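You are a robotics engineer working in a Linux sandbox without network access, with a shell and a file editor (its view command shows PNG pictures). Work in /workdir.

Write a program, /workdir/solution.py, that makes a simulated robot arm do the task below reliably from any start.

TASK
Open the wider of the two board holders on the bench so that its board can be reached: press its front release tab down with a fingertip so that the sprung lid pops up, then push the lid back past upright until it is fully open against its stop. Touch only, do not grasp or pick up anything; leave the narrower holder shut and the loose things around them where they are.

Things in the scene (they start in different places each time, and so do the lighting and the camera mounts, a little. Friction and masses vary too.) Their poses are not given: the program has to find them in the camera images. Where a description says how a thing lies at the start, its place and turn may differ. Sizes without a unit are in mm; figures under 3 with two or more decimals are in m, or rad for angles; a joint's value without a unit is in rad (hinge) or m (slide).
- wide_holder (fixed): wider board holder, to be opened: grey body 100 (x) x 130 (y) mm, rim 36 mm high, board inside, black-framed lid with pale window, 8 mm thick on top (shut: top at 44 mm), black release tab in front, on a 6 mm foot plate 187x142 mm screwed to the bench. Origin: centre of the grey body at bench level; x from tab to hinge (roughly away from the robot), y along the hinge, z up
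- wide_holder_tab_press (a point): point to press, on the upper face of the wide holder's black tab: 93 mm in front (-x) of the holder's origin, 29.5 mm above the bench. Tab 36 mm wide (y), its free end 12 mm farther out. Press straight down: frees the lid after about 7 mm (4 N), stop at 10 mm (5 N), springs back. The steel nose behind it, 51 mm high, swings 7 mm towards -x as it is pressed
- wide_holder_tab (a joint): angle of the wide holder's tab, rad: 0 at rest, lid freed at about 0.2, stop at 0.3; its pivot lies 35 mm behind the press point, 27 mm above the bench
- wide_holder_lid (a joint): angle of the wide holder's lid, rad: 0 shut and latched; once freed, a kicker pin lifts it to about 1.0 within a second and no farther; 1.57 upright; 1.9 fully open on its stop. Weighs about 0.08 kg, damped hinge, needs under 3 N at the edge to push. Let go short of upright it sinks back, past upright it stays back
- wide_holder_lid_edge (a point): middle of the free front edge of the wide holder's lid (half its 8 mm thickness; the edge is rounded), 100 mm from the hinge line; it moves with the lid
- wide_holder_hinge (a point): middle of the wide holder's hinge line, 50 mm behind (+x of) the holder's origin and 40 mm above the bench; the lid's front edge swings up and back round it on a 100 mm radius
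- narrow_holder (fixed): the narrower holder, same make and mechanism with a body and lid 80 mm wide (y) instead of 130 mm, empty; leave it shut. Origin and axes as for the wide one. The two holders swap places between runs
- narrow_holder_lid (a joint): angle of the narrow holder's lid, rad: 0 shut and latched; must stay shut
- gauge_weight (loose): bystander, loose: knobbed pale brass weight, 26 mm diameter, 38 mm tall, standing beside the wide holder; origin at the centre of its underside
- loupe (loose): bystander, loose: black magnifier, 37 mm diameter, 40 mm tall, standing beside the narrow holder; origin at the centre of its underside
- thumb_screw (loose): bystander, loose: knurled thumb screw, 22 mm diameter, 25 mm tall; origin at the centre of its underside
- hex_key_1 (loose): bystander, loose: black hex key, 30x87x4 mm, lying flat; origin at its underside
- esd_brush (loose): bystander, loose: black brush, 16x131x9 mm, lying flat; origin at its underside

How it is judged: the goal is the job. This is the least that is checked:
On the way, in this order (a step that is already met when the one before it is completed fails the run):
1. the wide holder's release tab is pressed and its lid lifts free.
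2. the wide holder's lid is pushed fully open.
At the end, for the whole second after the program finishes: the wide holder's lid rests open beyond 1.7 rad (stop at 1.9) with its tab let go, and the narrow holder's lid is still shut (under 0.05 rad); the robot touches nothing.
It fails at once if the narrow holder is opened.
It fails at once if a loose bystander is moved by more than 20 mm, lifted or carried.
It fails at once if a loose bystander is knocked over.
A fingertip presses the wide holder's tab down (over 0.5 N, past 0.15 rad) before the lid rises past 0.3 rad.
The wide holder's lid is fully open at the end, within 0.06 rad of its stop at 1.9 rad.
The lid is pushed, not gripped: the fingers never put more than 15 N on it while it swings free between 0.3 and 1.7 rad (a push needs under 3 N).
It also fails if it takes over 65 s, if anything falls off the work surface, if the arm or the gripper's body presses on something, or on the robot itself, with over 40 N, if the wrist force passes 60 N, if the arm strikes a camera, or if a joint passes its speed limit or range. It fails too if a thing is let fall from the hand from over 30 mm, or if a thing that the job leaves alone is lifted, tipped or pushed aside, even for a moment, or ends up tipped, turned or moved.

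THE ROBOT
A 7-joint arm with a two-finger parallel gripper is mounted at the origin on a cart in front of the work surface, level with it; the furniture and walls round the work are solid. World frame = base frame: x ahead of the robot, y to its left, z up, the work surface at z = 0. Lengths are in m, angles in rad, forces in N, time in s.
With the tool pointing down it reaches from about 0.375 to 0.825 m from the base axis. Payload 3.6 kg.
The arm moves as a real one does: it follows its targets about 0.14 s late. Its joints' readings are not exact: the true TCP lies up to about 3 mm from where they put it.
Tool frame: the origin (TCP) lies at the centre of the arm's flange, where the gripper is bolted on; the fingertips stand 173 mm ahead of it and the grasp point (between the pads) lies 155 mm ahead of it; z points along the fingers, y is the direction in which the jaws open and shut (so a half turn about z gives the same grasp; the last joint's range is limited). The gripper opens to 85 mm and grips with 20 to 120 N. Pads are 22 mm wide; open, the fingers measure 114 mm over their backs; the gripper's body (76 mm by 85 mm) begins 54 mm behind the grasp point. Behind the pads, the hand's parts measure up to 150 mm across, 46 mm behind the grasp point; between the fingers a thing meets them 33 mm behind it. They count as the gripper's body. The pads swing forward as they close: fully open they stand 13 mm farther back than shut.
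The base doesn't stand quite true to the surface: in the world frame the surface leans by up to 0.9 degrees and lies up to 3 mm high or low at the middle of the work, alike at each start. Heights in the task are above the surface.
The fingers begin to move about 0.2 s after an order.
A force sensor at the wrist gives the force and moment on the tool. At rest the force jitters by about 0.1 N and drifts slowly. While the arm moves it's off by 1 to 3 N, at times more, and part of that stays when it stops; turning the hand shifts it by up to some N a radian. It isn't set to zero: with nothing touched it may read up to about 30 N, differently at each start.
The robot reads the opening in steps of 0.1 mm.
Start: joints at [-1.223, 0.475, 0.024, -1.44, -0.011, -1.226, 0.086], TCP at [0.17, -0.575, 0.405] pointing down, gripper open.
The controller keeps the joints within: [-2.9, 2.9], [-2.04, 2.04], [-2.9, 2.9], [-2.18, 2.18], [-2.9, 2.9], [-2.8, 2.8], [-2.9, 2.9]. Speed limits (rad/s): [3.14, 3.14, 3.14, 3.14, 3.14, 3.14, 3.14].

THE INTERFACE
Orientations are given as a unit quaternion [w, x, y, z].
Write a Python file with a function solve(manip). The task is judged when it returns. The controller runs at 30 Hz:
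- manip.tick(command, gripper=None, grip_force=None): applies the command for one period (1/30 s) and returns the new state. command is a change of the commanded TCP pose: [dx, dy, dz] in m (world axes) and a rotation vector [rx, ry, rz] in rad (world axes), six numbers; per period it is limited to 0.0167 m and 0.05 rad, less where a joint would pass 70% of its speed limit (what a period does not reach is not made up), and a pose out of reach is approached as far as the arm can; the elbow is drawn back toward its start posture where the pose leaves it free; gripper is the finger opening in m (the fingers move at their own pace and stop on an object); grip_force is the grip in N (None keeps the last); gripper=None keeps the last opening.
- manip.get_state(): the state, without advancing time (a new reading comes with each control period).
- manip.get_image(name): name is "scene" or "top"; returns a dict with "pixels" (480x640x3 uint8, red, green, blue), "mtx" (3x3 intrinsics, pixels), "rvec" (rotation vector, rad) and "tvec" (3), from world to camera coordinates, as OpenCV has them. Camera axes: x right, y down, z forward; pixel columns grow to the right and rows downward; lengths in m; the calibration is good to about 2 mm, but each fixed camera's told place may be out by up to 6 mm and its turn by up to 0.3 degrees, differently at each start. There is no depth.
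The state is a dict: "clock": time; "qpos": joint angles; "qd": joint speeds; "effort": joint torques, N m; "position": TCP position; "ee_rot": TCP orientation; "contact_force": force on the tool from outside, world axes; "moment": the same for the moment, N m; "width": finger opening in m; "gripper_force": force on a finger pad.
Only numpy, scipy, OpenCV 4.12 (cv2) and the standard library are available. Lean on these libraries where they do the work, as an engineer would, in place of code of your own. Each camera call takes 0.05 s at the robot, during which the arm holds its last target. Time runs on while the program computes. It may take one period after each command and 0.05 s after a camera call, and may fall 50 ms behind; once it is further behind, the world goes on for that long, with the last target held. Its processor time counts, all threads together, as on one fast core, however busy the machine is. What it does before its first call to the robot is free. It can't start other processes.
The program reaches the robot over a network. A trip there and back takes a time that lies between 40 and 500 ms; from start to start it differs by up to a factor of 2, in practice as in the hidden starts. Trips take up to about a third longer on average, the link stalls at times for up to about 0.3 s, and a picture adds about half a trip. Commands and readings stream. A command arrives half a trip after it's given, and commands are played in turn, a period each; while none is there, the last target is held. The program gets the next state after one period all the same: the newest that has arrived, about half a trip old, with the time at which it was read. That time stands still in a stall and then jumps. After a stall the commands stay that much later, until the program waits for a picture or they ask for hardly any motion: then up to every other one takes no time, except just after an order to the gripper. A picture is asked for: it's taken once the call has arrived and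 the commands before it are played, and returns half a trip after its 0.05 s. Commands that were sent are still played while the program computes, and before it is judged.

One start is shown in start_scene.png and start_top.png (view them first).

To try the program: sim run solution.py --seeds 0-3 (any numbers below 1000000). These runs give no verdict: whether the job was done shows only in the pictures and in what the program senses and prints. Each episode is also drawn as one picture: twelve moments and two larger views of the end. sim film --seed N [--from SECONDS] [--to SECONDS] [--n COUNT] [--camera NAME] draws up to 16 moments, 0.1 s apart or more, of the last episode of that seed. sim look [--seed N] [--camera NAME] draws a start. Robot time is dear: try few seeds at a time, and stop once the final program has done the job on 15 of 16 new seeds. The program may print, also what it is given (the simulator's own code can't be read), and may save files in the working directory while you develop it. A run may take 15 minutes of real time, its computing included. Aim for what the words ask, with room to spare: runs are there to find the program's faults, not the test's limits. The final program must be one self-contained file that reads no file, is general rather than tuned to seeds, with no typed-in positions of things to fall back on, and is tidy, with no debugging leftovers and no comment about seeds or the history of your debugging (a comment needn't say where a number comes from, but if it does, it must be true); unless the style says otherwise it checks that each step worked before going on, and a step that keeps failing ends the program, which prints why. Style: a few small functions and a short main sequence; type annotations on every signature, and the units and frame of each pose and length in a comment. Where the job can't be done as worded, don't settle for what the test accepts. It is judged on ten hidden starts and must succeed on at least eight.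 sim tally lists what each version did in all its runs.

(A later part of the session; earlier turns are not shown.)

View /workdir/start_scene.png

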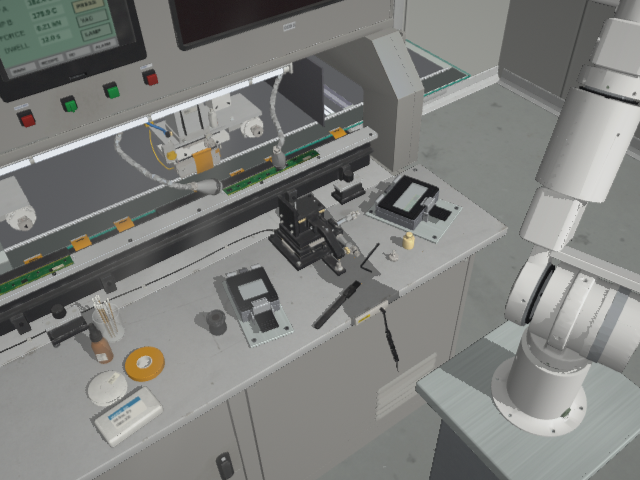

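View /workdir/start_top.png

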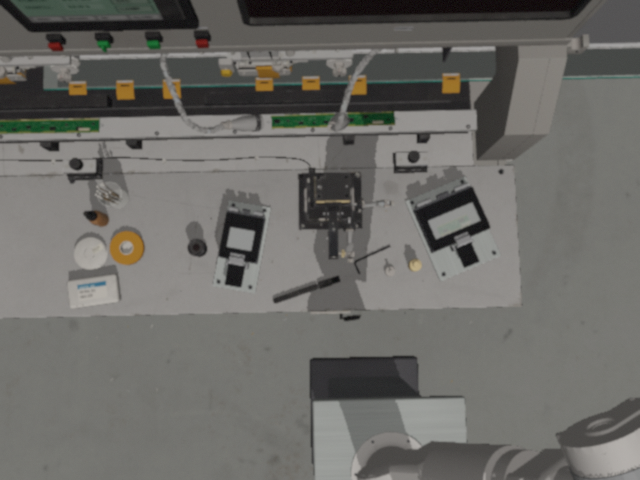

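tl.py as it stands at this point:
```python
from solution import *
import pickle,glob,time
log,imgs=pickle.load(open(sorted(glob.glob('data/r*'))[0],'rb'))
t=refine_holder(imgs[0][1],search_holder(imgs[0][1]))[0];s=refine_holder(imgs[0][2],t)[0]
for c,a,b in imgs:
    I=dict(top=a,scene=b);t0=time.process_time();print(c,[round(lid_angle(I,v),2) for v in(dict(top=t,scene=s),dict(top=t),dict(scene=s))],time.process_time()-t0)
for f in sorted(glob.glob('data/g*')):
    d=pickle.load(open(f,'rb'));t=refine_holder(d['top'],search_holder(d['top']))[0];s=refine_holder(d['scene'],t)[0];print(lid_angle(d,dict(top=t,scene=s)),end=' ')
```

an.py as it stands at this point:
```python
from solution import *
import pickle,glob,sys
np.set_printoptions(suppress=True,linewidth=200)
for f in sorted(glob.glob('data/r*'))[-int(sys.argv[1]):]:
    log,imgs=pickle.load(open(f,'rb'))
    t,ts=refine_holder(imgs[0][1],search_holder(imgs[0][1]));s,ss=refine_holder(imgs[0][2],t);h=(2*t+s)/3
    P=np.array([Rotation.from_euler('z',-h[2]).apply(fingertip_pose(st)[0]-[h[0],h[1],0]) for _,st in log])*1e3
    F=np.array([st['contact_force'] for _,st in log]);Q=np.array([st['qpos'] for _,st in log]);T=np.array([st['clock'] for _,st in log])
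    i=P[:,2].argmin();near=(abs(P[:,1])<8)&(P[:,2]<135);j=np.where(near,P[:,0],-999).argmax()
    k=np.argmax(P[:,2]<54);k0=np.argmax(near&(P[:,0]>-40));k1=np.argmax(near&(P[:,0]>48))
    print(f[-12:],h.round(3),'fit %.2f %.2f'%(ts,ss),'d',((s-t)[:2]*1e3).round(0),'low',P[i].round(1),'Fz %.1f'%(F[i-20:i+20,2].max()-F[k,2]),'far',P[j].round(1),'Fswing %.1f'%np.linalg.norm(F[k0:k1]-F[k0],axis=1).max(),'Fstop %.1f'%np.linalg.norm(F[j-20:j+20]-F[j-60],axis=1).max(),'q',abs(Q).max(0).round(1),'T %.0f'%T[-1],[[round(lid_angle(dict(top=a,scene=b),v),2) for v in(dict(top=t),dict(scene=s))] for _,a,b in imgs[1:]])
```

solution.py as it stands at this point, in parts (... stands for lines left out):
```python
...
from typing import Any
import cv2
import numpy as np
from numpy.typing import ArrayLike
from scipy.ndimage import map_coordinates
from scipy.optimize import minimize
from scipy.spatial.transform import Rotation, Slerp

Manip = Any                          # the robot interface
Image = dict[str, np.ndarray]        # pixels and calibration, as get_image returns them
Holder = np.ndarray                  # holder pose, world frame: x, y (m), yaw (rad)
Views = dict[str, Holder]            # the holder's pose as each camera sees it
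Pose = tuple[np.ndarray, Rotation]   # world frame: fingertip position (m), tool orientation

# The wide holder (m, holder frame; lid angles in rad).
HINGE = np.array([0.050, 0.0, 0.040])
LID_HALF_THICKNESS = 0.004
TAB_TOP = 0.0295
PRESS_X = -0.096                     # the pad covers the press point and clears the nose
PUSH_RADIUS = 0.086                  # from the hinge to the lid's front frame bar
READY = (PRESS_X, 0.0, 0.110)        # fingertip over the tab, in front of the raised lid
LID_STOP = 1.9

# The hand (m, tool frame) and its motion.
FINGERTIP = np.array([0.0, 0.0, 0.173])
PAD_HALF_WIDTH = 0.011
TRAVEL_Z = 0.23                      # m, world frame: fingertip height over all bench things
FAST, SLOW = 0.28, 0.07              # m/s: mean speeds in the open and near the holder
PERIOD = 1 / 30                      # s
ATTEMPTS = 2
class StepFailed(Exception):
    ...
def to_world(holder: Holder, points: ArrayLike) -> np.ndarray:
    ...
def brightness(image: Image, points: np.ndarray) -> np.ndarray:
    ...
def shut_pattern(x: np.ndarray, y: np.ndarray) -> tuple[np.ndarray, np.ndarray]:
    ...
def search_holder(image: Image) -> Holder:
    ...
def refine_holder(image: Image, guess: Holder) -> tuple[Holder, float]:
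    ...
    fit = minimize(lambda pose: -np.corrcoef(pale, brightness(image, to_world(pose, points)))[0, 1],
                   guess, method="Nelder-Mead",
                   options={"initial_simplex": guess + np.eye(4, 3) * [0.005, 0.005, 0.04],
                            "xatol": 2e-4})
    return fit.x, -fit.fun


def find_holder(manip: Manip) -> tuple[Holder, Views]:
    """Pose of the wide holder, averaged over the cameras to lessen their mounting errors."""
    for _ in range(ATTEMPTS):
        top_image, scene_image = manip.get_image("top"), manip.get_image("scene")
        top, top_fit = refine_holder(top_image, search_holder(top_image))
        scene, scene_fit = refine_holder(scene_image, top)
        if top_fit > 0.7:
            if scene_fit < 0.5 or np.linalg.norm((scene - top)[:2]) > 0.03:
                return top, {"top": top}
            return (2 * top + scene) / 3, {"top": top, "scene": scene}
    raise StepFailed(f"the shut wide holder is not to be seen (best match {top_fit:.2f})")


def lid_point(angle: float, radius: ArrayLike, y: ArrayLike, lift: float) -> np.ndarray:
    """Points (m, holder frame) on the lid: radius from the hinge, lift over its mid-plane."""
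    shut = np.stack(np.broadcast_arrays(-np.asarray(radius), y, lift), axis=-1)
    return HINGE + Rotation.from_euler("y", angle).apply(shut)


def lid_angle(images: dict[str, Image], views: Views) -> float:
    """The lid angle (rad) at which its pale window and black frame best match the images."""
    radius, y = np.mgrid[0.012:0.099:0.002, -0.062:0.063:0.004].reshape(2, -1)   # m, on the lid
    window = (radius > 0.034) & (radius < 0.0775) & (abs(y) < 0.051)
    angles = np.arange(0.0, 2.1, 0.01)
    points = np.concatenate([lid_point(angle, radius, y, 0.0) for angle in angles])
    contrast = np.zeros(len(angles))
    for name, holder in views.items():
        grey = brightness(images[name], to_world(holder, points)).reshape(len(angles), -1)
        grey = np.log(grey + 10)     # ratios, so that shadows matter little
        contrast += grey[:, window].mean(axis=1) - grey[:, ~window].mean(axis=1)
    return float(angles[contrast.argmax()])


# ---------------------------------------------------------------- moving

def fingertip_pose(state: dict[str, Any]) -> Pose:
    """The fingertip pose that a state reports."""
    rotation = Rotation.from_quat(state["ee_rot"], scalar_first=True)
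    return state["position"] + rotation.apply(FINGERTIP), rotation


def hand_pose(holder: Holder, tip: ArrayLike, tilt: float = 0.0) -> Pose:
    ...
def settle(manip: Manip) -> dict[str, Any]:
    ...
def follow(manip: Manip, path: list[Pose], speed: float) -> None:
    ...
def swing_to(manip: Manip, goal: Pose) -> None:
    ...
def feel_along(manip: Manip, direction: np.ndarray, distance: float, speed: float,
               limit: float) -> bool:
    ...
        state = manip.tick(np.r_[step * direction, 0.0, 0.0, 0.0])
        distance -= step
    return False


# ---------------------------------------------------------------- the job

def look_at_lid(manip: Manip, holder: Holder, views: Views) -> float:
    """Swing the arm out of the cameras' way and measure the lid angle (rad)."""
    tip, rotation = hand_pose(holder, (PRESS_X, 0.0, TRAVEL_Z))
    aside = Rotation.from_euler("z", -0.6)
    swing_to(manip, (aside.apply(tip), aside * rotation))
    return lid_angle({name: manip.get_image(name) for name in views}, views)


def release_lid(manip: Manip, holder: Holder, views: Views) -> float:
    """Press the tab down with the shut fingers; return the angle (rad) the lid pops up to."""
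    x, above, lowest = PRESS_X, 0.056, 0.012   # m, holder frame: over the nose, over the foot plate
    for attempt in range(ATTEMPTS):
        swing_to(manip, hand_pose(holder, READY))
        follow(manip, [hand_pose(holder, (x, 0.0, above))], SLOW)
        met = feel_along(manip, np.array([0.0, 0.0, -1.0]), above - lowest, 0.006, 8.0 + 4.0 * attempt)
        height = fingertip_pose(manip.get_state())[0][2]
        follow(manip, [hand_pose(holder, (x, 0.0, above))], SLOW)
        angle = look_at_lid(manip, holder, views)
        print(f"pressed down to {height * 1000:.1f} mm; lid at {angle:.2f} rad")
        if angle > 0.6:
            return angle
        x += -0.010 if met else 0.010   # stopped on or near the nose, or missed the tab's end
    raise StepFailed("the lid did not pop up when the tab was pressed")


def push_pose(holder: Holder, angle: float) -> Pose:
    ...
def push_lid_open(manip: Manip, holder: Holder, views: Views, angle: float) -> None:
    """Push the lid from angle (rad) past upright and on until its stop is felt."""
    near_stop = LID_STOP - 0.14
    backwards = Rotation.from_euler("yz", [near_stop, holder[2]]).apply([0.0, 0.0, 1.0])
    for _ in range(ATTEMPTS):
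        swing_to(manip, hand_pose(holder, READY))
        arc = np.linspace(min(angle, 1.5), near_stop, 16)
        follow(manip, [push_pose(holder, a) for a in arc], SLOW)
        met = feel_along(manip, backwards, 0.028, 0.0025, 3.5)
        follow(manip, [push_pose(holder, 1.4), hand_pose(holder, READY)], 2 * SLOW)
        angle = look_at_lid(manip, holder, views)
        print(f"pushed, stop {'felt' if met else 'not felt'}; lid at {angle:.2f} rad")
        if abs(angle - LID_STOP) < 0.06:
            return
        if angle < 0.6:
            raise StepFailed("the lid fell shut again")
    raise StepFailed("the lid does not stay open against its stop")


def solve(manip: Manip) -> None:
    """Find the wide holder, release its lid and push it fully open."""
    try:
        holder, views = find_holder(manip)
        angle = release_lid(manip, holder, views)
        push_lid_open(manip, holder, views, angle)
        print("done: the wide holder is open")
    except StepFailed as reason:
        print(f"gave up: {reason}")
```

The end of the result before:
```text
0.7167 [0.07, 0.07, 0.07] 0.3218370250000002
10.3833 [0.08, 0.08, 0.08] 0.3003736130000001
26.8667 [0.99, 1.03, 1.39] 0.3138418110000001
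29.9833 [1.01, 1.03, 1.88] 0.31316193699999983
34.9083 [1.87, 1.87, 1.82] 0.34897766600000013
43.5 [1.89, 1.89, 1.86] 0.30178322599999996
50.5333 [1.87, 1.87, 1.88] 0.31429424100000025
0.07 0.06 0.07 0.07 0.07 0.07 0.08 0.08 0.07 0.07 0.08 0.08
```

```bash
cd /workdir; cat solution.py wrap.py > dev.py; sim run dev.py --seeds 1-4; python3 an.py 4
```

```text
seed 1: ran (37.41 s, 0.5 s of it while the program computed)
  peaks (forces smoothed over 0.04 s; joint_speed as a share of its limit): {'wrist_N': 10.17, 'joint_speed': 0.27}
  printed:
    pressed down to 23.3 mm; lid at 1.04 rad
    pushed, stop felt; lid at 1.85 rad
    done: the wide holder is open
    /workdir/data/r1799221641319768974.pkl
seed 2: ran (41.81 s, 0.52 s of it while the program computed)
  peaks (forces smoothed over 0.04 s; joint_speed as a share of its limit): {'wrist_N': 10.25, 'joint_speed': 0.25}
  printed:
    pressed down to 21.5 mm; lid at 0.96 rad
    pushed, stop felt; lid at 1.87 rad
    done: the wide holder is open
    /workdir/data/r1799221652411445517.pkl
seed 3: ran (36.61 s, 0.52 s of it while the program computed)
  peaks (forces smoothed over 0.04 s; joint_speed as a share of its limit): {'wrist_N': 11.09, 'joint_speed': 0.27}
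  printed:
    pressed down to 23.7 mm; lid at 0.98 rad
    pushed, stop felt; lid at 1.87 rad
    done: the wide holder is open
    /workdir/data/r1799221640256741584.pkl
seed 4: ran (45.11 s, 0.52 s of it while the program computed)
  peaks (forces smoothed over 0.04 s; joint_speed as a share of its limit): {'wrist_N': 9.6, 'joint_speed': 0.25}
  printed:
    pressed down to 19.1 mm; lid at 0.98 rad
    pushed, stop felt; lid at 1.85 rad
    done: the wide holder is open
    /workdir/data/r1799221649414247434.pkl
seed 1 drawn, picture: /workdir/pics/film_17_1.png
seed 2 drawn, picture: /workdir/pics/film_17_2.png
seed 3 drawn, picture: /workdir/pics/film_17_3.png
seed 4 drawn, picture: /workdir/pics/film_17_4.png
4 run
56741584.pkl [ 0.531 -0.197 -0.212] fit 0.89 0.77 d [6. 2.] low [-95.4   0.2  23.6] Fz 9.5 far [ 60.3   1.3 118.4] Fswing 2.0 Fstop 11.4 q [1.2 0.6 0.3 2.  0.2 1.2 0.2] T 35 [[1.04, 0.97], [1.87, 1.89]]
19768974.pkl [ 0.522 -0.155  0.48 ] fit 0.88 0.83 d [ 6. -4.] low [-95.1  -0.3  23.2] Fz 9.1 far [ 62.4   0.2 118.2] Fswing 2.1 Fstop 10.3 q [1.2 0.6 0.4 2.  0.5 1.2 1.2] T 35 [[1.02, 1.04], [1.85, 1.85]]
14247434.pkl [ 0.543  0.315 -0.251] fit 0.92 0.80 d [4. 2.] low [-95.3  -0.6  19. ] Fz 9.5 far [ 68.9   0.1 116.9] Fswing 1.7 Fstop 8.5 q [1.2 0.7 0.3 1.8 0.3 1.2 1.2] T 43 [[1.03, 1.62], [1.85, 1.91]]
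11445517.pkl [0.556 0.308 0.088] fit 0.87 0.82 d [-10.   8.] low [-94.6   0.6  21.5] Fz 9.2 far [ 63.5   0.2 118.1] Fswing 1.9 Fstop 10.6 q [1.2 0.6 0.4 1.8 0.2 1.2 0.7] T 40 [[1.04, 1.49], [1.87, 1.87]]
```

View /workdir/pics/film_17_3.png

```bash
cd /workdir; cat > tl.py <<'E'
from solution import *
import pickle,glob
# window-edge model: pale only where the ray passes both faces' openings
def ang(images,views,lift):
    radius, y = np.mgrid[0.012:0.099:0.002, -0.062:0.063:0.004].reshape(2, -1)
    window = (radius > 0.034) & (radius < 0.0775) & (abs(y) < 0.051)
    angles = np.arange(0.0, 2.1, 0.01)
    points = np.concatenate([lid_point(a, radius, y, lift) for a in angles]);C={}
    for n,h in views.items():
        g=np.log(brightness(images[n], to_world(h, points)).reshape(len(angles), -1)+10);C[n]=g[:, window].mean(1)-g[:, ~window].mean(1)
    c=sum(C.values());i=c.argmax()
    return [float(angles[x.argmax()].round(2)) for x in [c,*C.values()]],round(float(c[i]),2),round(float(c[abs(angles-angles[i])>.35].max()),2)
for f in sorted(glob.glob('data/r*')):
    log,imgs=pickle.load(open(f,'rb'))
    t=refine_holder(imgs[0][1],search_holder(imgs[0][1]))[0];s=refine_holder(imgs[0][2],t)[0]
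    for c,a,b in imgs[-2:]: print(t.round(2),[ang(dict(top=a,scene=b),dict(top=t,scene=s),l) for l in(0,-.002,-.004)])
E
python3 tl.py; sim film --seed 4 --from 20 --to 40 --n 12
```

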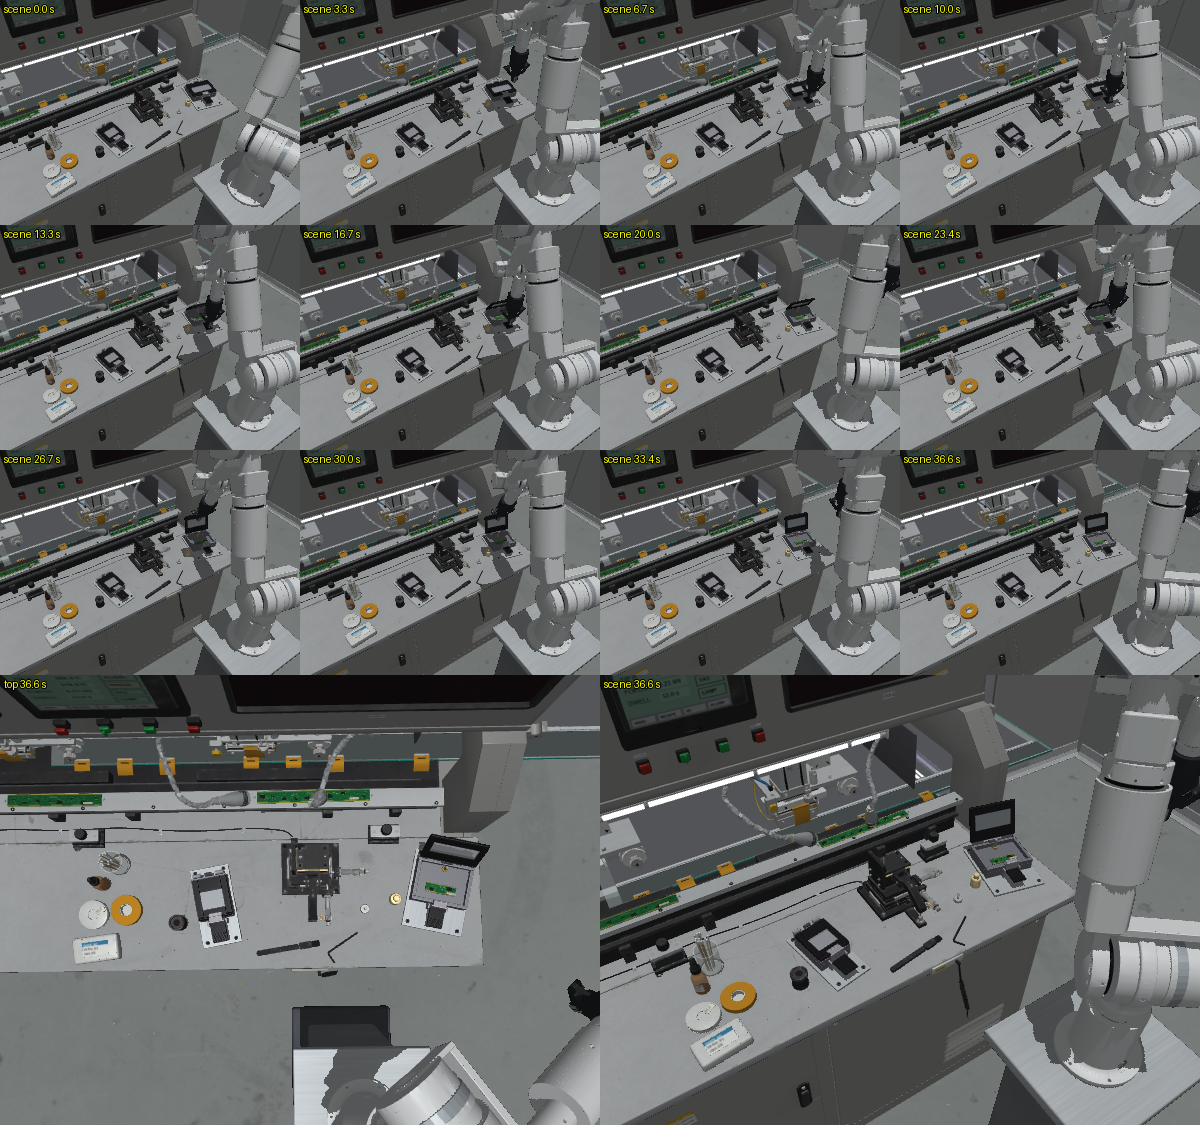

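```text
[0.53 0.33 0.17] [([1.89, 1.89, 1.86], 1.2, 0.4), ([1.91, 1.92, 1.9], 1.16, 0.39), ([1.94, 1.94, 1.93], 1.12, 0.36)]
[0.53 0.33 0.17] [([1.87, 1.87, 1.88], 2.26, 0.09), ([1.9, 1.89, 1.91], 2.26, 0.15), ([1.93, 1.92, 1.94], 2.25, 0.18)]
[ 0.53 -0.2  -0.21] [([0.98, 1.04, 0.97], 1.4, 0.34), ([1.01, 1.07, 1.0], 1.3, 0.4), ([1.05, 1.09, 1.03], 1.15, 0.5)]
[ 0.53 -0.2  -0.21] [([1.87, 1.87, 1.89], 2.09, 0.19), ([1.9, 1.9, 1.92], 2.09, 0.24), ([1.93, 1.93, 1.95], 2.06, 0.23)]
[ 0.52 -0.15  0.48] [([1.04, 1.02, 1.04], 1.79, 0.03), ([1.06, 1.05, 1.07], 1.63, 0.08), ([1.09, 1.08, 1.38], 1.49, 0.19)]
[ 0.52 -0.15  0.48] [([1.85, 1.85, 1.85], 2.29, 0.1), ([1.88, 1.88, 1.88], 2.34, 0.06), ([1.91, 1.91, 1.91], 2.34, 0.07)]
[ 0.54  0.31 -0.26] [([0.98, 1.03, 1.62], 1.28, 0.85), ([1.02, 1.05, 1.65], 1.23, 0.89), ([1.05, 1.08, 1.68], 1.13, 0.97)]
[ 0.54  0.31 -0.26] [([1.85, 1.85, 1.91], 2.21, 0.12), ([1.88, 1.88, 1.94], 2.23, 0.11), ([1.91, 1.91, 1.96], 2.21, 0.14)]
[0.56 0.31 0.09] [([0.96, 1.04, 1.49], 1.42, 1.19), ([1.0, 1.06, 1.53], 1.35, 1.29), ([1.55, 1.09, 1.56], 1.41, 1.16)]
[0.56 0.31 0.09] [([1.87, 1.87, 1.87], 2.83, 0.16), ([1.9, 1.9, 1.9], 2.83, 0.24), ([1.93, 1.93, 1.93], 2.8, 0.27)]
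picture: /workdir/pics/part_0_4.png
```

View /workdir/pics/part_0_4.png

```bash
cd /workdir; python3 - <<'E'
s=open('solution.py').read()
s=s.replace('''Views = dict[str, Holder]            # the holder's pose as each camera sees it
''','')
s=s.replace('''tuple[Holder, Views]:
    """Pose of the wide holder, averaged over the cameras to lessen their mounting errors."""''','''tuple[Holder, Holder]:
    """The wide holder's pose averaged over both cameras, and as the top camera alone sees it."""''')
s=s.replace('return top, {"top": top}','return top, top').replace('{"top": top, "scene": scene}','top')
i=s.index('def lid_angle');j=s.index('\n\n# ---------------------------------------------------------------- moving')
s=s[:i]+'''def lid_angle(image: Image, seen: Holder) -> float:
    """The lid angle (rad) at which its pale window and black frame best match a top image."""
    radius, y = np.mgrid[0.012:0.099:0.002, -0.062:0.063:0.004].reshape(2, -1)   # m, on the lid
    window = (radius > 0.034) & (radius < 0.0775) & (abs(y) < 0.051)
    angles = np.arange(0.0, 2.1, 0.01)
    lifts = np.where(angles < np.pi / 2, 0.002, -0.002)   # m, towards the face that is seen
    points = np.concatenate([lid_point(a, radius, y, lift) for a, lift in zip(angles, lifts)])
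    grey = brightness(image, to_world(seen, points)).reshape(len(angles), -1)
    shade = np.log(grey + 10)        # compares ratios, so that shadows matter little
    contrast = shade[:, window].mean(axis=1) - shade[:, ~window].mean(axis=1)
    return float(angles[contrast.argmax()])
'''+s[j:]
s=s.replace('lid_angle({name: manip.get_image(name) for name in views}, views)','lid_angle(manip.get_image("top"), seen)').replace('views: Views','seen: Holder').replace('views','seen').replace("the cameras' way","the top camera's way")
s=s.replace('''def solve(manip''','''def solve(manip''').replace("if angle > 0.6:","if angle > LID_FREE:").replace("if angle < 0.6:","if angle < LID_FREE:").replace("LID_STOP = 1.9\n","LID_FREE = 0.6                       # above this the lid counts as popped up\nLID_STOP = 1.9\n")
open('solution.py','w').write(s)
a=open('an.py').read()
a=a[:a.index(",[[round(lid_angle")]+")\n"
open('an.py','w').write(a)
E
cat > tl.py <<'E'
from solution import *
import pickle,glob
for f in sorted(glob.glob('data/r*')):
    log,imgs=pickle.load(open(f,'rb'))
    t=refine_holder(imgs[0][1],search_holder(imgs[0][1]))[0]
    print([round(lid_angle(a,t),2) for c,a,b in imgs])
E
python3 tl.py; cat solution.py
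```

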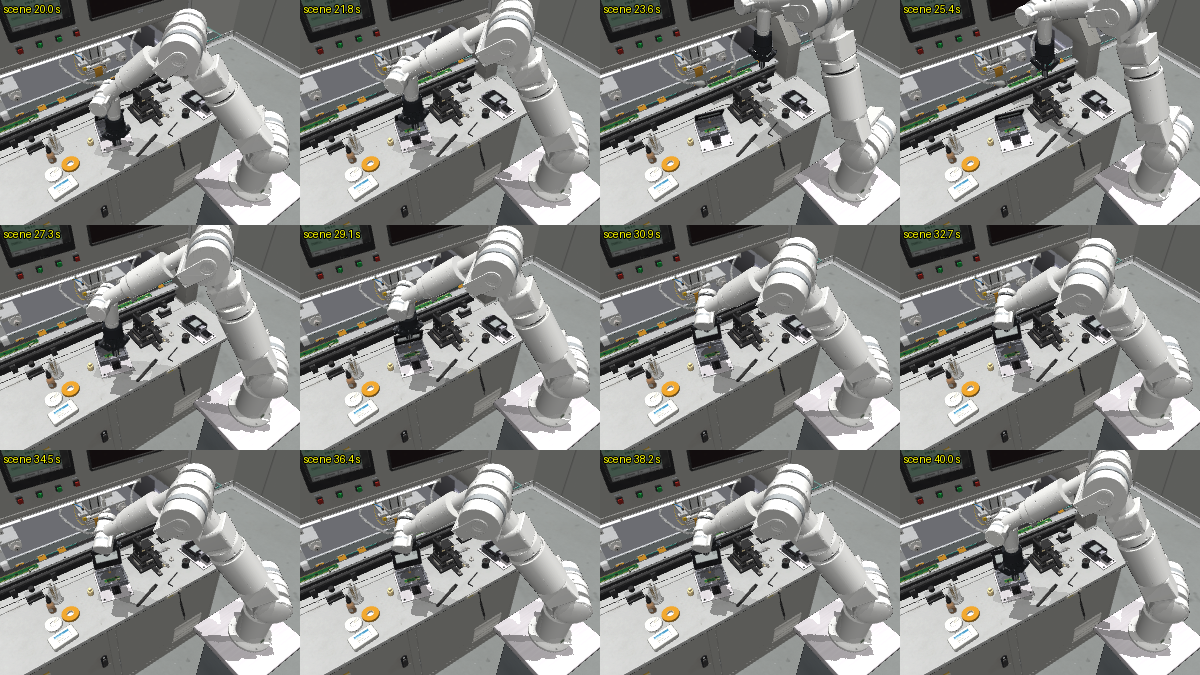

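```text
[0.05, 0.06, 1.0, 1.0, 1.9, 1.92, 1.89]
[0.05, 1.01, 1.9]
[0.04, 0.99, 1.88]
[0.05, 1.0, 1.88]
[0.04, 1.01, 1.9]
"""Open the wide board holder: press its release tab, then push the lid back to its stop.

Lengths are in m, angles in rad, forces in N, times in s.
World frame: the robot's base frame.
Holder frame: origin at the centre of the body at bench level, x from tab to hinge,
y along the hinge, z up.
"""
from typing import Any

import cv2
import numpy as np
from numpy.typing import ArrayLike
from scipy.ndimage import map_coordinates
from scipy.optimize import minimize
from scipy.spatial.transform import Rotation, Slerp

Manip = Any                          # the robot interface
Image = dict[str, np.ndarray]        # pixels and calibration, as get_image returns them
Holder = np.ndarray                  # holder pose, world frame: x, y (m), yaw (rad)
Pose = tuple[np.ndarray, Rotation]   # world frame: fingertip position (m), tool orientation

# The wide holder (m, holder frame; lid angles in rad).
HINGE = np.array([0.050, 0.0, 0.040])
LID_HALF_THICKNESS = 0.004
TAB_TOP = 0.0295
PRESS_X = -0.096                     # the pad covers the press point and clears the nose
PUSH_RADIUS = 0.086                  # from the hinge to the lid's front frame bar
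READY = (PRESS_X, 0.0, 0.110)        # fingertip over the tab, in front of the raised lid
LID_FREE = 0.6                       # above this the lid counts as popped up
LID_STOP = 1.9

# The hand (m, tool frame) and its motion.
FINGERTIP = np.array([0.0, 0.0, 0.173])
PAD_HALF_WIDTH = 0.011
TRAVEL_Z = 0.23                      # m, world frame: fingertip height over all bench things
FAST, SLOW = 0.28, 0.07              # m/s: mean speeds in the open and near the holder
PERIOD = 1 / 30                      # s
ATTEMPTS = 2


class StepFailed(Exception):
    """A step of the job could not be completed."""


# ---------------------------------------------------------------- seeing

def to_world(holder: Holder, points: ArrayLike) -> np.ndarray:
    """Points (m) from the holder frame to the world frame."""
    return Rotation.from_euler("z", holder[2]).apply(points) + [holder[0], holder[1], 0.0]


def brightness(image: Image, points: np.ndarray) -> np.ndarray:
    """Grey values of the image at points (N x 3, m, world frame)."""
    rays = (Rotation.from_rotvec(image["rvec"]).apply(points) + image["tvec"]) @ image["mtx"].T
    grey = cv2.cvtColor(image["pixels"], cv2.COLOR_RGB2GRAY)
    return map_coordinates(grey, rays[:, 1::-1].T / rays[:, 2], np.float32, order=1, mode="nearest")


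def shut_pattern(x: np.ndarray, y: np.ndarray) -> tuple[np.ndarray, np.ndarray]:
    """The shut holder from above at x, y (m, holder frame): where it is pale, and its extent."""
    lid = (x > -0.051) & (x < 0.045) & (abs(y) < 0.065)
    window = (x > -0.0275) & (x < 0.016) & (abs(y) < 0.051)
    nose = (x < -0.036) & (abs(y) < 0.016)
    tab = (x > -0.105) & (x < -0.060) & (abs(y) < 0.018)
    return ~(lid & ~window & ~nose | tab), (x > -0.112) & (x < 0.052) & (abs(y) < 0.071)


def search_holder(image: Image) -> Holder:
    """Rough pose of the wide holder: best template match in a bird's-eye view of the bench."""
    cell, half = 0.003, 45           # m per cell; cells from the template's centre to its side
    x, y = np.mgrid[0.2:0.9:cell, -0.7:0.7:cell]   # m, world frame: the arm's reach, with a rim
    plane = np.c_[x.ravel(), y.ravel(), np.full(x.size, HINGE[2] + LID_HALF_THICKNESS)]
    view = brightness(image, plane).reshape(x.shape)
    u, v = np.mgrid[-half:half + 1, -half:half + 1] * cell
    matches = []
    for yaw in np.radians(np.arange(-60, 61, 4)):
        c, s = np.cos(yaw), np.sin(yaw)
        pale, extent = np.float32(shut_pattern(c * u + s * v, c * v - s * u))
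        scores = cv2.matchTemplate(view, pale, cv2.TM_CCOEFF_NORMED, mask=extent)
        _, score, _, (col, row) = cv2.minMaxLoc(np.nan_to_num(scores, posinf=0.0))
        matches.append((score, x[row + half, 0], y[0, col + half], yaw))
    return np.array(max(matches)[1:])


def refine_holder(image: Image, guess: Holder) -> tuple[Holder, float]:
    """Pose of the shut holder as this camera sees it, and the correlation of the fit."""
    x, y = np.mgrid[-0.112:0.052:0.002, -0.070:0.071:0.002].reshape(2, -1)   # m, holder frame
    pale, _ = shut_pattern(x, y)
    points = np.c_[x, y, np.where(x < -0.060, TAB_TOP, HINGE[2] + LID_HALF_THICKNESS)]
    fit = minimize(lambda pose: -np.corrcoef(pale, brightness(image, to_world(pose, points)))[0, 1],
                   guess, method="Nelder-Mead",
                   options={"initial_simplex": guess + np.eye(4, 3) * [0.005, 0.005, 0.04],
                            "xatol": 2e-4})
    return fit.x, -fit.fun


def find_holder(manip: Manip) -> tuple[Holder, Holder]:
    """The wide holder's pose averaged over both cameras, and as the top camera alone sees it."""
    for _ in range(ATTEMPTS):
        top_image, scene_image = manip.get_image("top"), manip.get_image("scene")
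        top, top_fit = refine_holder(top_image, search_holder(top_image))
        scene, scene_fit = refine_holder(scene_image, top)
        if top_fit > 0.7:
            if scene_fit < 0.5 or np.linalg.norm((scene - top)[:2]) > 0.03:
                return top, top
            return (2 * top + scene) / 3, top
    raise StepFailed(f"the shut wide holder is not to be seen (best match {top_fit:.2f})")


def lid_point(angle: float, radius: ArrayLike, y: ArrayLike, lift: float) -> np.ndarray:
    """Points (m, holder frame) on the lid: radius from the hinge, lift over its mid-plane."""
    shut = np.stack(np.broadcast_arrays(-np.asarray(radius), y, lift), axis=-1)
    return HINGE + Rotation.from_euler("y", angle).apply(shut)


def lid_angle(image: Image, seen: Holder) -> float:
    """The lid angle (rad) at which its pale window and black frame best match a top image."""
    radius, y = np.mgrid[0.012:0.099:0.002, -0.062:0.063:0.004].reshape(2, -1)   # m, on the lid
    window = (radius > 0.034) & (radius < 0.0775) & (abs(y) < 0.051)
    angles = np.arange(0.0, 2.1, 0.01)
    lifts = np.where(angles < np.pi / 2, 0.002, -0.002)   # m, towards the face that is seen
    points = np.concatenate([lid_point(a, radius, y, lift) for a, lift in zip(angles, lifts)])
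    grey = brightness(image, to_world(seen, points)).reshape(len(angles), -1)
    shade = np.log(grey + 10)        # compares ratios, so that shadows matter little
    contrast = shade[:, window].mean(axis=1) - shade[:, ~window].mean(axis=1)
    return float(angles[contrast.argmax()])


# ---------------------------------------------------------------- moving

def fingertip_pose(state: dict[str, Any]) -> Pose:
    """The fingertip pose that a state reports."""
    rotation = Rotation.from_quat(state["ee_rot"], scalar_first=True)
    return state["position"] + rotation.apply(FINGERTIP), rotation


def hand_pose(holder: Holder, tip: ArrayLike, tilt: float = 0.0) -> Pose:
    """Fingertip at tip (m, holder frame), pointing down and tilted towards the holder's +x."""
    return to_world(holder, tip), Rotation.from_euler("xyz", [np.pi, -tilt, holder[2]])


def settle(manip: Manip) -> dict[str, Any]:
    """Wait for all commands to be played (a picture does that) and for the arm to stop."""
    manip.get_image("top")
    state = manip.tick(np.zeros(6))
    end = state["clock"] + 0.3
    while state["clock"] < end:
        state = manip.tick(np.zeros(6))
    return state


def follow(manip: Manip, path: list[Pose], speed: float) -> None:
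    """From rest, move smoothly through path at a mean speed (m/s), and come to rest."""
    tips, turns = zip(fingertip_pose(manip.get_state()), *path)
    tips, turns = np.array(tips), Rotation.concatenate(turns)
    lengths = np.maximum(np.linalg.norm(np.diff(tips, axis=0), axis=1),
                         0.3 * (turns[1:] * turns[:-1].inv()).magnitude())   # 0.3 m per rad
    knots = np.r_[0.0, np.cumsum(lengths + 1e-6)]
    ticks = int(knots[-1] / speed / PERIOD) + 8
    along = knots[-1] * (1 - np.cos(np.linspace(0, np.pi, ticks))) / 2
    turns = Slerp(knots, turns)(along)
    flange = np.transpose([np.interp(along, knots, axis) for axis in tips.T]) - turns.apply(FINGERTIP)
    for command in np.c_[np.diff(flange, axis=0), (turns[1:] * turns[:-1].inv()).as_rotvec()]:
        manip.tick(command, gripper=0.0)
    miss = np.linalg.norm(fingertip_pose(settle(manip))[0] - tips[-1])
    if miss > 0.015:
        raise StepFailed(f"the arm stopped {miss * 1000:.0f} mm from its goal")


def swing_to(manip: Manip, goal: Pose) -> None:
    """Go up, round the robot's base at travel height, and down to goal."""
    start = fingertip_pose(manip.get_state())
    first, last = complex(*start[0][:2]), complex(*goal[0][:2])
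    share = np.linspace(0, 1, 20)
    arc = first * (last / first) ** share
    turns = Slerp([0, 1], Rotation.concatenate([start[1], goal[1]]))(share)
    path = [(np.array([p.real, p.imag, TRAVEL_Z]), turn) for p, turn in zip(arc, turns)]
    follow(manip, path + [goal], FAST)


def feel_along(manip: Manip, direction: np.ndarray, distance: float, speed: float,
               limit: float) -> bool:
    """From rest, creep along a unit vector (world frame) for at most distance (m) at speed (m/s).

    Slows down under load, because readings come late. True if the load reached limit (N).
    """
    state = manip.get_state()
    unloaded, last_clock = state["contact_force"], -np.inf
    while distance > 0:
        load = (unloaded - state["contact_force"]) @ direction
        if load > limit:
            return True
        step = np.interp(load, [1.0, 4.0], [speed, 0.001]) * PERIOD
        if state["clock"] == last_clock:   # the link has stalled: don't go on blind
            step = 0.0
        last_clock = state["clock"]
        state = manip.tick(np.r_[step * direction, 0.0, 0.0, 0.0])
        distance -= step
    return False


# ---------------------------------------------------------------- the job

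def look_at_lid(manip: Manip, holder: Holder, seen: Holder) -> float:
    """Swing the arm out of the top camera's way and measure the lid angle (rad)."""
    tip, rotation = hand_pose(holder, (PRESS_X, 0.0, TRAVEL_Z))
    aside = Rotation.from_euler("z", -0.6)
    swing_to(manip, (aside.apply(tip), aside * rotation))
    return lid_angle(manip.get_image("top"), seen)


def release_lid(manip: Manip, holder: Holder, seen: Holder) -> float:
    """Press the tab down with the shut fingers; return the angle (rad) the lid pops up to."""
    x, above, lowest = PRESS_X, 0.056, 0.012   # m, holder frame: over the nose, over the foot plate
    for attempt in range(ATTEMPTS):
        swing_to(manip, hand_pose(holder, READY))
        follow(manip, [hand_pose(holder, (x, 0.0, above))], SLOW)
        met = feel_along(manip, np.array([0.0, 0.0, -1.0]), above - lowest, 0.006, 8.0 + 4.0 * attempt)
        height = fingertip_pose(manip.get_state())[0][2]
        follow(manip, [hand_pose(holder, (x, 0.0, above))], SLOW)
        angle = look_at_lid(manip, holder, seen)
        print(f"pressed down to {height * 1000:.1f} mm; lid at {angle:.2f} rad")
        if angle > LID_FREE:
            return angle
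        x += -0.010 if met else 0.010   # stopped on or near the nose, or missed the tab's end
    raise StepFailed("the lid did not pop up when the tab was pressed")


def push_pose(holder: Holder, angle: float) -> Pose:
    """The pose that puts the fingertip's leading corner on the lid's underside at this angle."""
    tilt = np.interp(angle, [1.0, 1.7], [0.15, 0.45])   # keeps the wrist back from the machine
    corner = lid_point(angle, PUSH_RADIUS, 0.0, -LID_HALF_THICKNESS)
    return hand_pose(holder, corner - PAD_HALF_WIDTH * np.array([np.cos(tilt), 0, np.sin(tilt)]), tilt)


def push_lid_open(manip: Manip, holder: Holder, seen: Holder, angle: float) -> None:
    """Push the lid from angle (rad) past upright and on until its stop is felt."""
    near_stop = LID_STOP - 0.14
    backwards = Rotation.from_euler("yz", [near_stop, holder[2]]).apply([0.0, 0.0, 1.0])
    for _ in range(ATTEMPTS):
        swing_to(manip, hand_pose(holder, READY))
        arc = np.linspace(min(angle, 1.5), near_stop, 16)
        follow(manip, [push_pose(holder, a) for a in arc], SLOW)
        met = feel_along(manip, backwards, 0.028, 0.0025, 3.5)
        follow(manip, [push_pose(holder, 1.4), hand_pose(holder, READY)], 2 * SLOW)
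        angle = look_at_lid(manip, holder, seen)
        print(f"pushed, stop {'felt' if met else 'not felt'}; lid at {angle:.2f} rad")
        if abs(angle - LID_STOP) < 0.06:
            return
        if angle < LID_FREE:
            raise StepFailed("the lid fell shut again")
    raise StepFailed("the lid does not stay open against its stop")


def solve(manip: Manip) -> None:
    """Find the wide holder, release its lid and push it fully open."""
    try:
        holder, seen = find_holder(manip)
        angle = release_lid(manip, holder, seen)
        push_lid_open(manip, holder, seen, angle)
        print("done: the wide holder is open")
    except StepFailed as reason:
        print(f"gave up: {reason}")
```

```bash
cd /workdir; cat > tl.py <<'E'
from solution import *
import pickle,glob
np.set_printoptions(suppress=True,linewidth=220,precision=1)
for f in sorted(glob.glob('data/r*'))[-3:]:
    log,imgs=pickle.load(open(f,'rb'))
    C=np.array([c for c,_ in log]);T=np.array([s['clock'] for _,s in log]);F=np.array([s['contact_force'] for _,s in log]);Z=np.array([fingertip_pose(s)[0][2] for _,s in log])*1e3
    print('stale share',np.mean(np.diff(T)==0).round(2),'grip',max(s['gripper_force'] for _,s in log))
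    a=np.argmax(np.isclose(C[:,2],-.0002)&(C[:,0]==0));b=Z.argmin()
    print(T[a:b+9:12]);print(Z[a:b+9:12]);print(F[a:b+9:12,2]-F[a,2])
    n=np.linalg.norm(C[:,:3],axis=1);k=np.where(np.isclose(n,.0025/30,atol=1e-9,rtol=0))[0];d=C[k[0],:3]/n[k[0]];sl=slice(k[0],k[-1]+25,10)
    print(T[sl]);print((F[k[0]]-F[sl])@d)
E
python3 tl.py
```

```text
stale share 0.01 grip 4.468156881630421
[ 5.8  6.2  6.6  7.   7.4  7.8  8.2  8.6  9.   9.3  9.8 10.2 10.6 11.  11.4 11.8 12.1 12.6 13.  13.4 13.8 14.2 14.6 15.  15.4 15.8 16.1]
[55.7 55.  53.  50.6 48.2 46.1 43.6 41.2 38.8 36.7 34.  31.8 29.5 28.3 27.5 27.2 26.8 26.3 25.9 25.5 25.2 24.8 24.4 24.  23.7 23.3 23.2]
[ 0.   0.1  0.1 -0.1  0.2  0.4  0.2  0.1  0.1  0.1  0.2  2.4  3.3  4.2  4.3  4.4  4.5  4.7  5.3  5.6  5.6  6.   5.9  6.3  6.6  7.1  9.3]
[26.4 26.7 27.1 27.4 27.7 28.1 28.4 28.7 29.1 29.4 29.7 30.1 30.4 30.7 31.1 31.4]
[ 0.  -0.  -0.  -0.   0.2 -0.1 -0.3 -0.1 -0.1 -0.2 -0.1 -0.2 -0.2  1.5  6.  -0.2]
stale share 0.04 grip 4.136134777218103
[ 8.3  8.6  9.1  9.4  9.8 10.3 10.7 11.  11.4 11.9 12.2 12.7 13.1 13.5 13.9 14.2 14.7 15.  15.4 15.8 16.2 16.6 17.  17.4 17.9 18.3 18.6 19.  19.5 19.9]
[55.9 55.3 53.3 51.1 48.7 46.2 43.8 41.8 39.3 36.8 34.5 32.2 30.  27.8 26.1 24.9 23.8 23.2 22.7 22.2 22.  21.7 21.3 20.9 20.5 20.1 19.8 19.4 19.1 19.1]
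[ 0.  -0.2  0.2  0.3  0.1  0.   0.2  0.3  0.1  0.3 -0.1  0.1  0.2  2.5  2.9  3.4  3.7  4.2  4.7  4.7  4.9  5.   5.3  5.2  5.6  5.5  5.9  6.2  7.7  9.1]
[30.6 30.9 31.3 31.6 32.  32.3 32.6 33.  33.3 33.6 33.8 34.3 34.6 35.  35.3 35.6 36.  36.3 36.6 37.  37.3 37.6 38.  38.3 38.6]
[ 0.  -0.1  0.   0.1  0.1  0.2  0.4  0.2 -0.   0.3 -0.1  0.1 -0.   0.   0.1  0.1  0.1 -0.  -0.1  0.1  0.2 -0.2 -0.1  4.   5.5]
stale share 0.04 grip 4.766669875793923
[ 7.8  8.2  8.6  9.   9.4  9.8 10.2 10.6 11.  11.4 11.8 12.2 12.6 13.  13.4 13.8 14.2 14.6 15.  15.4 15.8 16.2 16.6 17.  17.4 17.8 18.2 18.6 19. ]
[56.1 55.4 53.3 51.1 48.5 46.2 44.9 42.5 40.  37.7 35.3 33.  30.5 28.2 26.8 25.9 25.5 25.  24.6 24.2 23.8 23.5 23.1 22.7 22.5 22.1 21.8 21.5 21.5]
[ 0.   0.1 -0.2 -0.   0.2  0.1 -0.  -0.1  0.3  0.4  0.4  0.1  0.2  3.1  4.   4.3  4.2  4.5  4.6  5.   5.5  5.8  5.6  5.8  5.9  6.   6.5  7.8  8. ]
[29.6 30.  30.3 30.6 31.  31.3 31.6 32.  32.3 32.6 33.  33.3 33.6 34.  34.3 34.6 35.  35.3 35.6]
[ 0.   0.  -0.3 -0.3 -0.3 -0.4 -0.4 -0.5 -0.4 -0.1 -0.1 -0.2 -0.4 -0.3 -0.4 -0.3  3.6  8.6 -0.6]
```

```bash
cd /workdir; python3 - <<'E'
s=open('solution.py').read()
s=s.replace("[speed, 0.001]","[speed, 0.0015]")
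s=s.replace('''    for attempt in range(ATTEMPTS):
        swing_to(manip, hand_pose(holder, READY))
        follow(manip, [hand_pose(holder, (x, 0.0, above))], SLOW)
        met = feel_along(manip, np.array([0.0, 0.0, -1.0]), above - lowest, 0.006, 8.0 + 4.0 * attempt)
        height = fingertip_pose(manip.get_state())[0][2]
        follow(manip, [hand_pose(holder, (x, 0.0, above))], SLOW)
''','''    down = np.array([0.0, 0.0, -1.0])
    for _ in range(ATTEMPTS):
        swing_to(manip, hand_pose(holder, READY))
        follow(manip, [hand_pose(holder, (x, 0.0, above))], SLOW)
        met = feel_along(manip, down, above - lowest, speed=0.007, limit=9.0)
        height = fingertip_pose(manip.get_state())[0][2]
''')
s=s.replace("feel_along(manip, backwards, 0.028, 0.0025, 3.5)","feel_along(manip, backwards, 0.028, speed=0.0025, limit=3.5)")
s=s.replace('"""From rest, move smoothly through path','"""Move the shut fingers smoothly through path')
s=s.replace('''    flange = np.transpose([np.interp(along, knots, axis) for axis in tips.T]) - turns.apply(FINGERTIP)
''','''    tips = np.transpose([np.interp(along, knots, axis) for axis in tips.T])
    flange = tips - turns.apply(FINGERTIP)
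''')
s=s.replace('''    return hand_pose(holder, corner - PAD_HALF_WIDTH * np.array([np.cos(tilt), 0, np.sin(tilt)]), tilt)''','''    tip = corner - PAD_HALF_WIDTH * np.array([np.cos(tilt), 0.0, np.sin(tilt)])
    return hand_pose(holder, tip, tilt)''')
s=s.replace("0.012   # m, holder frame: over the nose, over the foot plate","0.012   # m, holder frame: over the nose; over the foot")
open('solution.py','w').write(s)
E
sed 's/x, above, lowest = PRESS_X,/x, above, lowest = PRESS_X - 0.026,/' solution.py | cat - wrap.py > dev.py; sim run dev.py --seeds 7
```

```text
seed 7: ran (49.4 s, 0.4 s of it while the program computed)
  peaks (forces smoothed over 0.04 s; joint_speed as a share of its limit): {'wrist_N': 11.49, 'joint_speed': 0.32}
  printed:
    pressed down to 14.8 mm; lid at 0.06 rad
    pressed down to 14.3 mm; lid at 1.01 rad
    pushed, stop felt; lid at 1.89 rad
    done: the wide holder is open
    /workdir/data/r1799221782279038956.pkl
seed 7 drawn, picture: /workdir/pics/film_18_7.png
1 run
```

```bash
cd /workdir; sim run solution.py --seeds 100-107
```

```text
seed 100: ran (37.68 s, 0.34 s of it while the program computed)
  peaks (forces smoothed over 0.04 s; joint_speed as a share of its limit): {'wrist_N': 10.17, 'joint_speed': 0.25}
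  printed:
    pressed down to 21.1 mm; lid at 1.01 rad
    pushed, stop felt; lid at 1.89 rad
    done: the wide holder is open
seed 101: ran (31.88 s, 0.33 s of it while the program computed)
  peaks (forces smoothed over 0.04 s; joint_speed as a share of its limit): {'wrist_N': 12.87, 'joint_speed': 0.3}
  printed:
    pressed down to 23.8 mm; lid at 0.99 rad
    pushed, stop felt; lid at 1.87 rad
    done: the wide holder is open
seed 102: ran (39.41 s, 0.36 s of it while the program computed)
  peaks (forces smoothed over 0.04 s; joint_speed as a share of its limit): {'wrist_N': 11.84, 'joint_speed': 0.25}
  printed:
    pressed down to 20.6 mm; lid at 1.01 rad
    pushed, stop felt; lid at 1.89 rad
    done: the wide holder is open
seed 103: ran (34.89 s, 0.35 s of it while the program computed)
  peaks (forces smoothed over 0.04 s; joint_speed as a share of its limit): {'wrist_N': 12.17, 'joint_speed': 0.29}
  printed:
    pressed down to 22.8 mm; lid at 1.00 rad
    pushed, stop felt; lid at 1.88 rad
    done: the wide holder is open
seed 104: ran (40.53 s, 0.34 s of it while the program computed)
  peaks (forces smoothed over 0.04 s; joint_speed as a share of its limit): {'wrist_N': 11.41, 'joint_speed': 0.25}
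  printed:
    pressed down to 17.5 mm; lid at 1.00 rad
    pushed, stop felt; lid at 1.89 rad
    done: the wide holder is open
seed 105: ran (37.59 s, 0.35 s of it while the program computed)
  peaks (forces smoothed over 0.04 s; joint_speed as a share of its limit): {'wrist_N': 11.23, 'joint_speed': 0.25}
  printed:
    pressed down to 20.5 mm; lid at 0.99 rad
    pushed, stop felt; lid at 1.87 rad
    done: the wide holder is open
seed 106: ran (33.57 s, 0.34 s of it while the program computed)
  peaks (forces smoothed over 0.04 s; joint_speed as a share of its limit): {'wrist_N': 11.44, 'joint_speed': 0.3}
  printed:
    pressed down to 22.3 mm; lid at 0.99 rad
    pushed, stop felt; lid at 1.89 rad
    done: the wide holder is open
seed 107: ran (38.76 s, 0.35 s of it while the program computed)
  peaks (forces smoothed over 0.04 s; joint_speed as a share of its limit): {'wrist_N': 11.21, 'joint_speed': 0.26}
  printed:
    pressed down to 20.6 mm; lid at 1.01 rad
    pushed, stop felt; lid at 1.90 rad
    done: the wide holder is open
seed 100 drawn, picture: /workdir/pics/film_26_100.png
seed 101 drawn, picture: /workdir/pics/film_26_101.png
seed 102 drawn, picture: /workdir/pics/film_26_102.png
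seed 103 drawn, picture: /workdir/pics/film_26_103.png
seed 104 drawn, picture: /workdir/pics/film_26_104.png
seed 105 drawn, picture: /workdir/pics/film_26_105.png
seed 106 drawn, picture: /workdir/pics/film_26_106.png
seed 107 drawn, picture: /workdir/pics/film_26_107.png
8 run
```

```bash
cd /workdir; sim run solution.py --seeds 108-115 | grep -v drawn; sim tally; python3 - <<'E'
import cv2,glob,numpy as np
ims=[cv2.imread(glob.glob(f'pics/film_*_{s}.png')[0])[675:][130:310,130:520] for s in range(100,116)]
cv2.imwrite('a.png',cv2.resize(np.vstack([np.hstack(ims[i:i+4]) for i in range(0,16,4)]),None,fx=1.25,fy=1.25))
E
```

View /workdir/a.png

```text
seed 108: ran (38.97 s, 0.35 s of it while the program computed)
  peaks (forces smoothed over 0.04 s; joint_speed as a share of its limit): {'wrist_N': 11.29, 'joint_speed': 0.23}
  printed:
    pressed down to 20.4 mm; lid at 1.00 rad
    pushed, stop felt; lid at 1.88 rad
    done: the wide holder is open
seed 109: ran (36.73 s, 0.37 s of it while the program computed)
  peaks (forces smoothed over 0.04 s; joint_speed as a share of its limit): {'wrist_N': 12.46, 'joint_speed': 0.29}
  printed:
    pressed down to 21.8 mm; lid at 1.00 rad
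    pushed, stop felt; lid at 1.88 rad
    done: the wide holder is open
seed 110: ran (38.24 s, 0.35 s of it while the program computed)
  peaks (forces smoothed over 0.04 s; joint_speed as a share of its limit): {'wrist_N': 13.66, 'joint_speed': 0.3}
  printed:
    pressed down to 20.0 mm; lid at 1.00 rad
    pushed, stop felt; lid at 1.89 rad
    done: the wide holder is open
seed 111: ran (38.93 s, 0.34 s of it while the program computed)
  peaks (forces smoothed over 0.04 s; joint_speed as a share of its limit): {'wrist_N': 12.31, 'joint_speed': 0.27}
  printed:
    pressed down to 20.6 mm; lid at 0.99 rad
    pushed, stop felt; lid at 1.87 rad
    done: the wide holder is open
seed 112: ran (38.12 s, 0.34 s of it while the program computed)
  peaks (forces smoothed over 0.04 s; joint_speed as a share of its limit): {'wrist_N': 10.64, 'joint_speed': 0.25}
  printed:
    pressed down to 20.9 mm; lid at 0.99 rad
    pushed, stop felt; lid at 1.88 rad
    done: the wide holder is open
seed 113: ran (35.16 s, 0.35 s of it while the program computed)
  peaks (forces smoothed over 0.04 s; joint_speed as a share of its limit): {'wrist_N': 11.47, 'joint_speed': 0.27}
  printed:
    pressed down to 21.8 mm; lid at 1.00 rad
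    pushed, stop felt; lid at 1.89 rad
    done: the wide holder is open
seed 114: ran (36.08 s, 0.37 s of it while the program computed)
  peaks (forces smoothed over 0.04 s; joint_speed as a share of its limit): {'wrist_N': 12.29, 'joint_speed': 0.31}
  printed:
    pressed down to 20.4 mm; lid at 1.00 rad
    pushed, stop felt; lid at 1.89 rad
    done: the wide holder is open
seed 115: ran (35.63 s, 0.36 s of it while the program computed)
  peaks (forces smoothed over 0.04 s; joint_speed as a share of its limit): {'wrist_N': 11.61, 'joint_speed': 0.29}
  printed:
    pressed down to 22.3 mm; lid at 0.99 rad
    pushed, stop felt; lid at 1.88 rad
    done: the wide holder is open
8 run
version 1, grab.py: 12 runs, on seeds 0-11; peak wrist force 0 N, highest fall 0 mm, largest shift of a thing to be left alone 0 mm
version 2, dev.py: 1 runs, on seeds 0; peak wrist force 14 N, highest fall 0 mm, largest shift of a thing to be left alone 0 mm
version 3, dev.py: 4 runs, on seeds 1-4; peak wrist force 11 N, highest fall 0 mm, largest shift of a thing to be left alone 0 mm
version 4, dev.py: 1 runs, on seeds 7; peak wrist force 12 N, highest fall 0 mm, largest shift of a thing to be left alone 0 mm
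version 5, solution.py as it stands: 16 runs, on seeds 100-115; peak wrist force 14 N, highest fall 0 mm, largest shift of a thing to be left alone 0 mm
```

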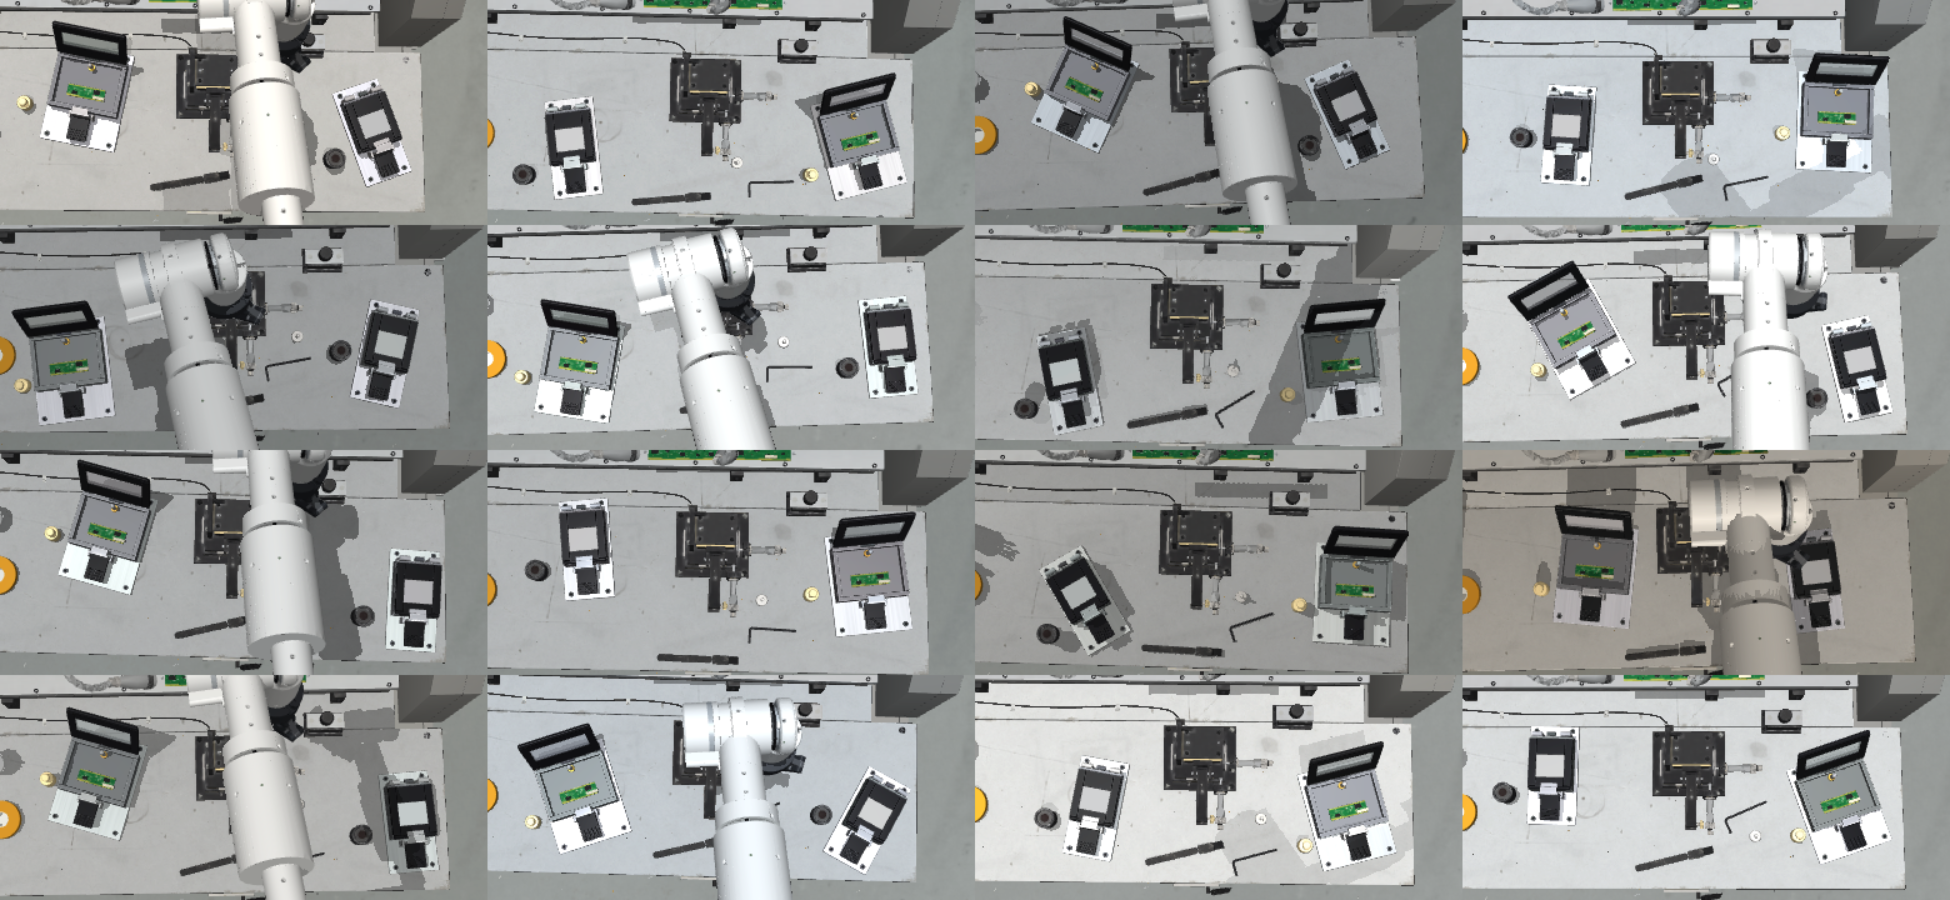

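```bash
cd /workdir; rm -rf a.png b.png c.png an.py dev.py exp.py grab.py m.py si.py t.py tl.py tv.py v.py wrap.py data __pycache__; ls; sim tally | tail -1
```

```text
pics
solution.py
start_scene.png
start_top.png
version 5, solution.py as it stands: 16 runs, on seeds 100-115; peak wrist force 14 N, highest fall 0 mm, largest shift of a thing to be left alone 0 mm
```

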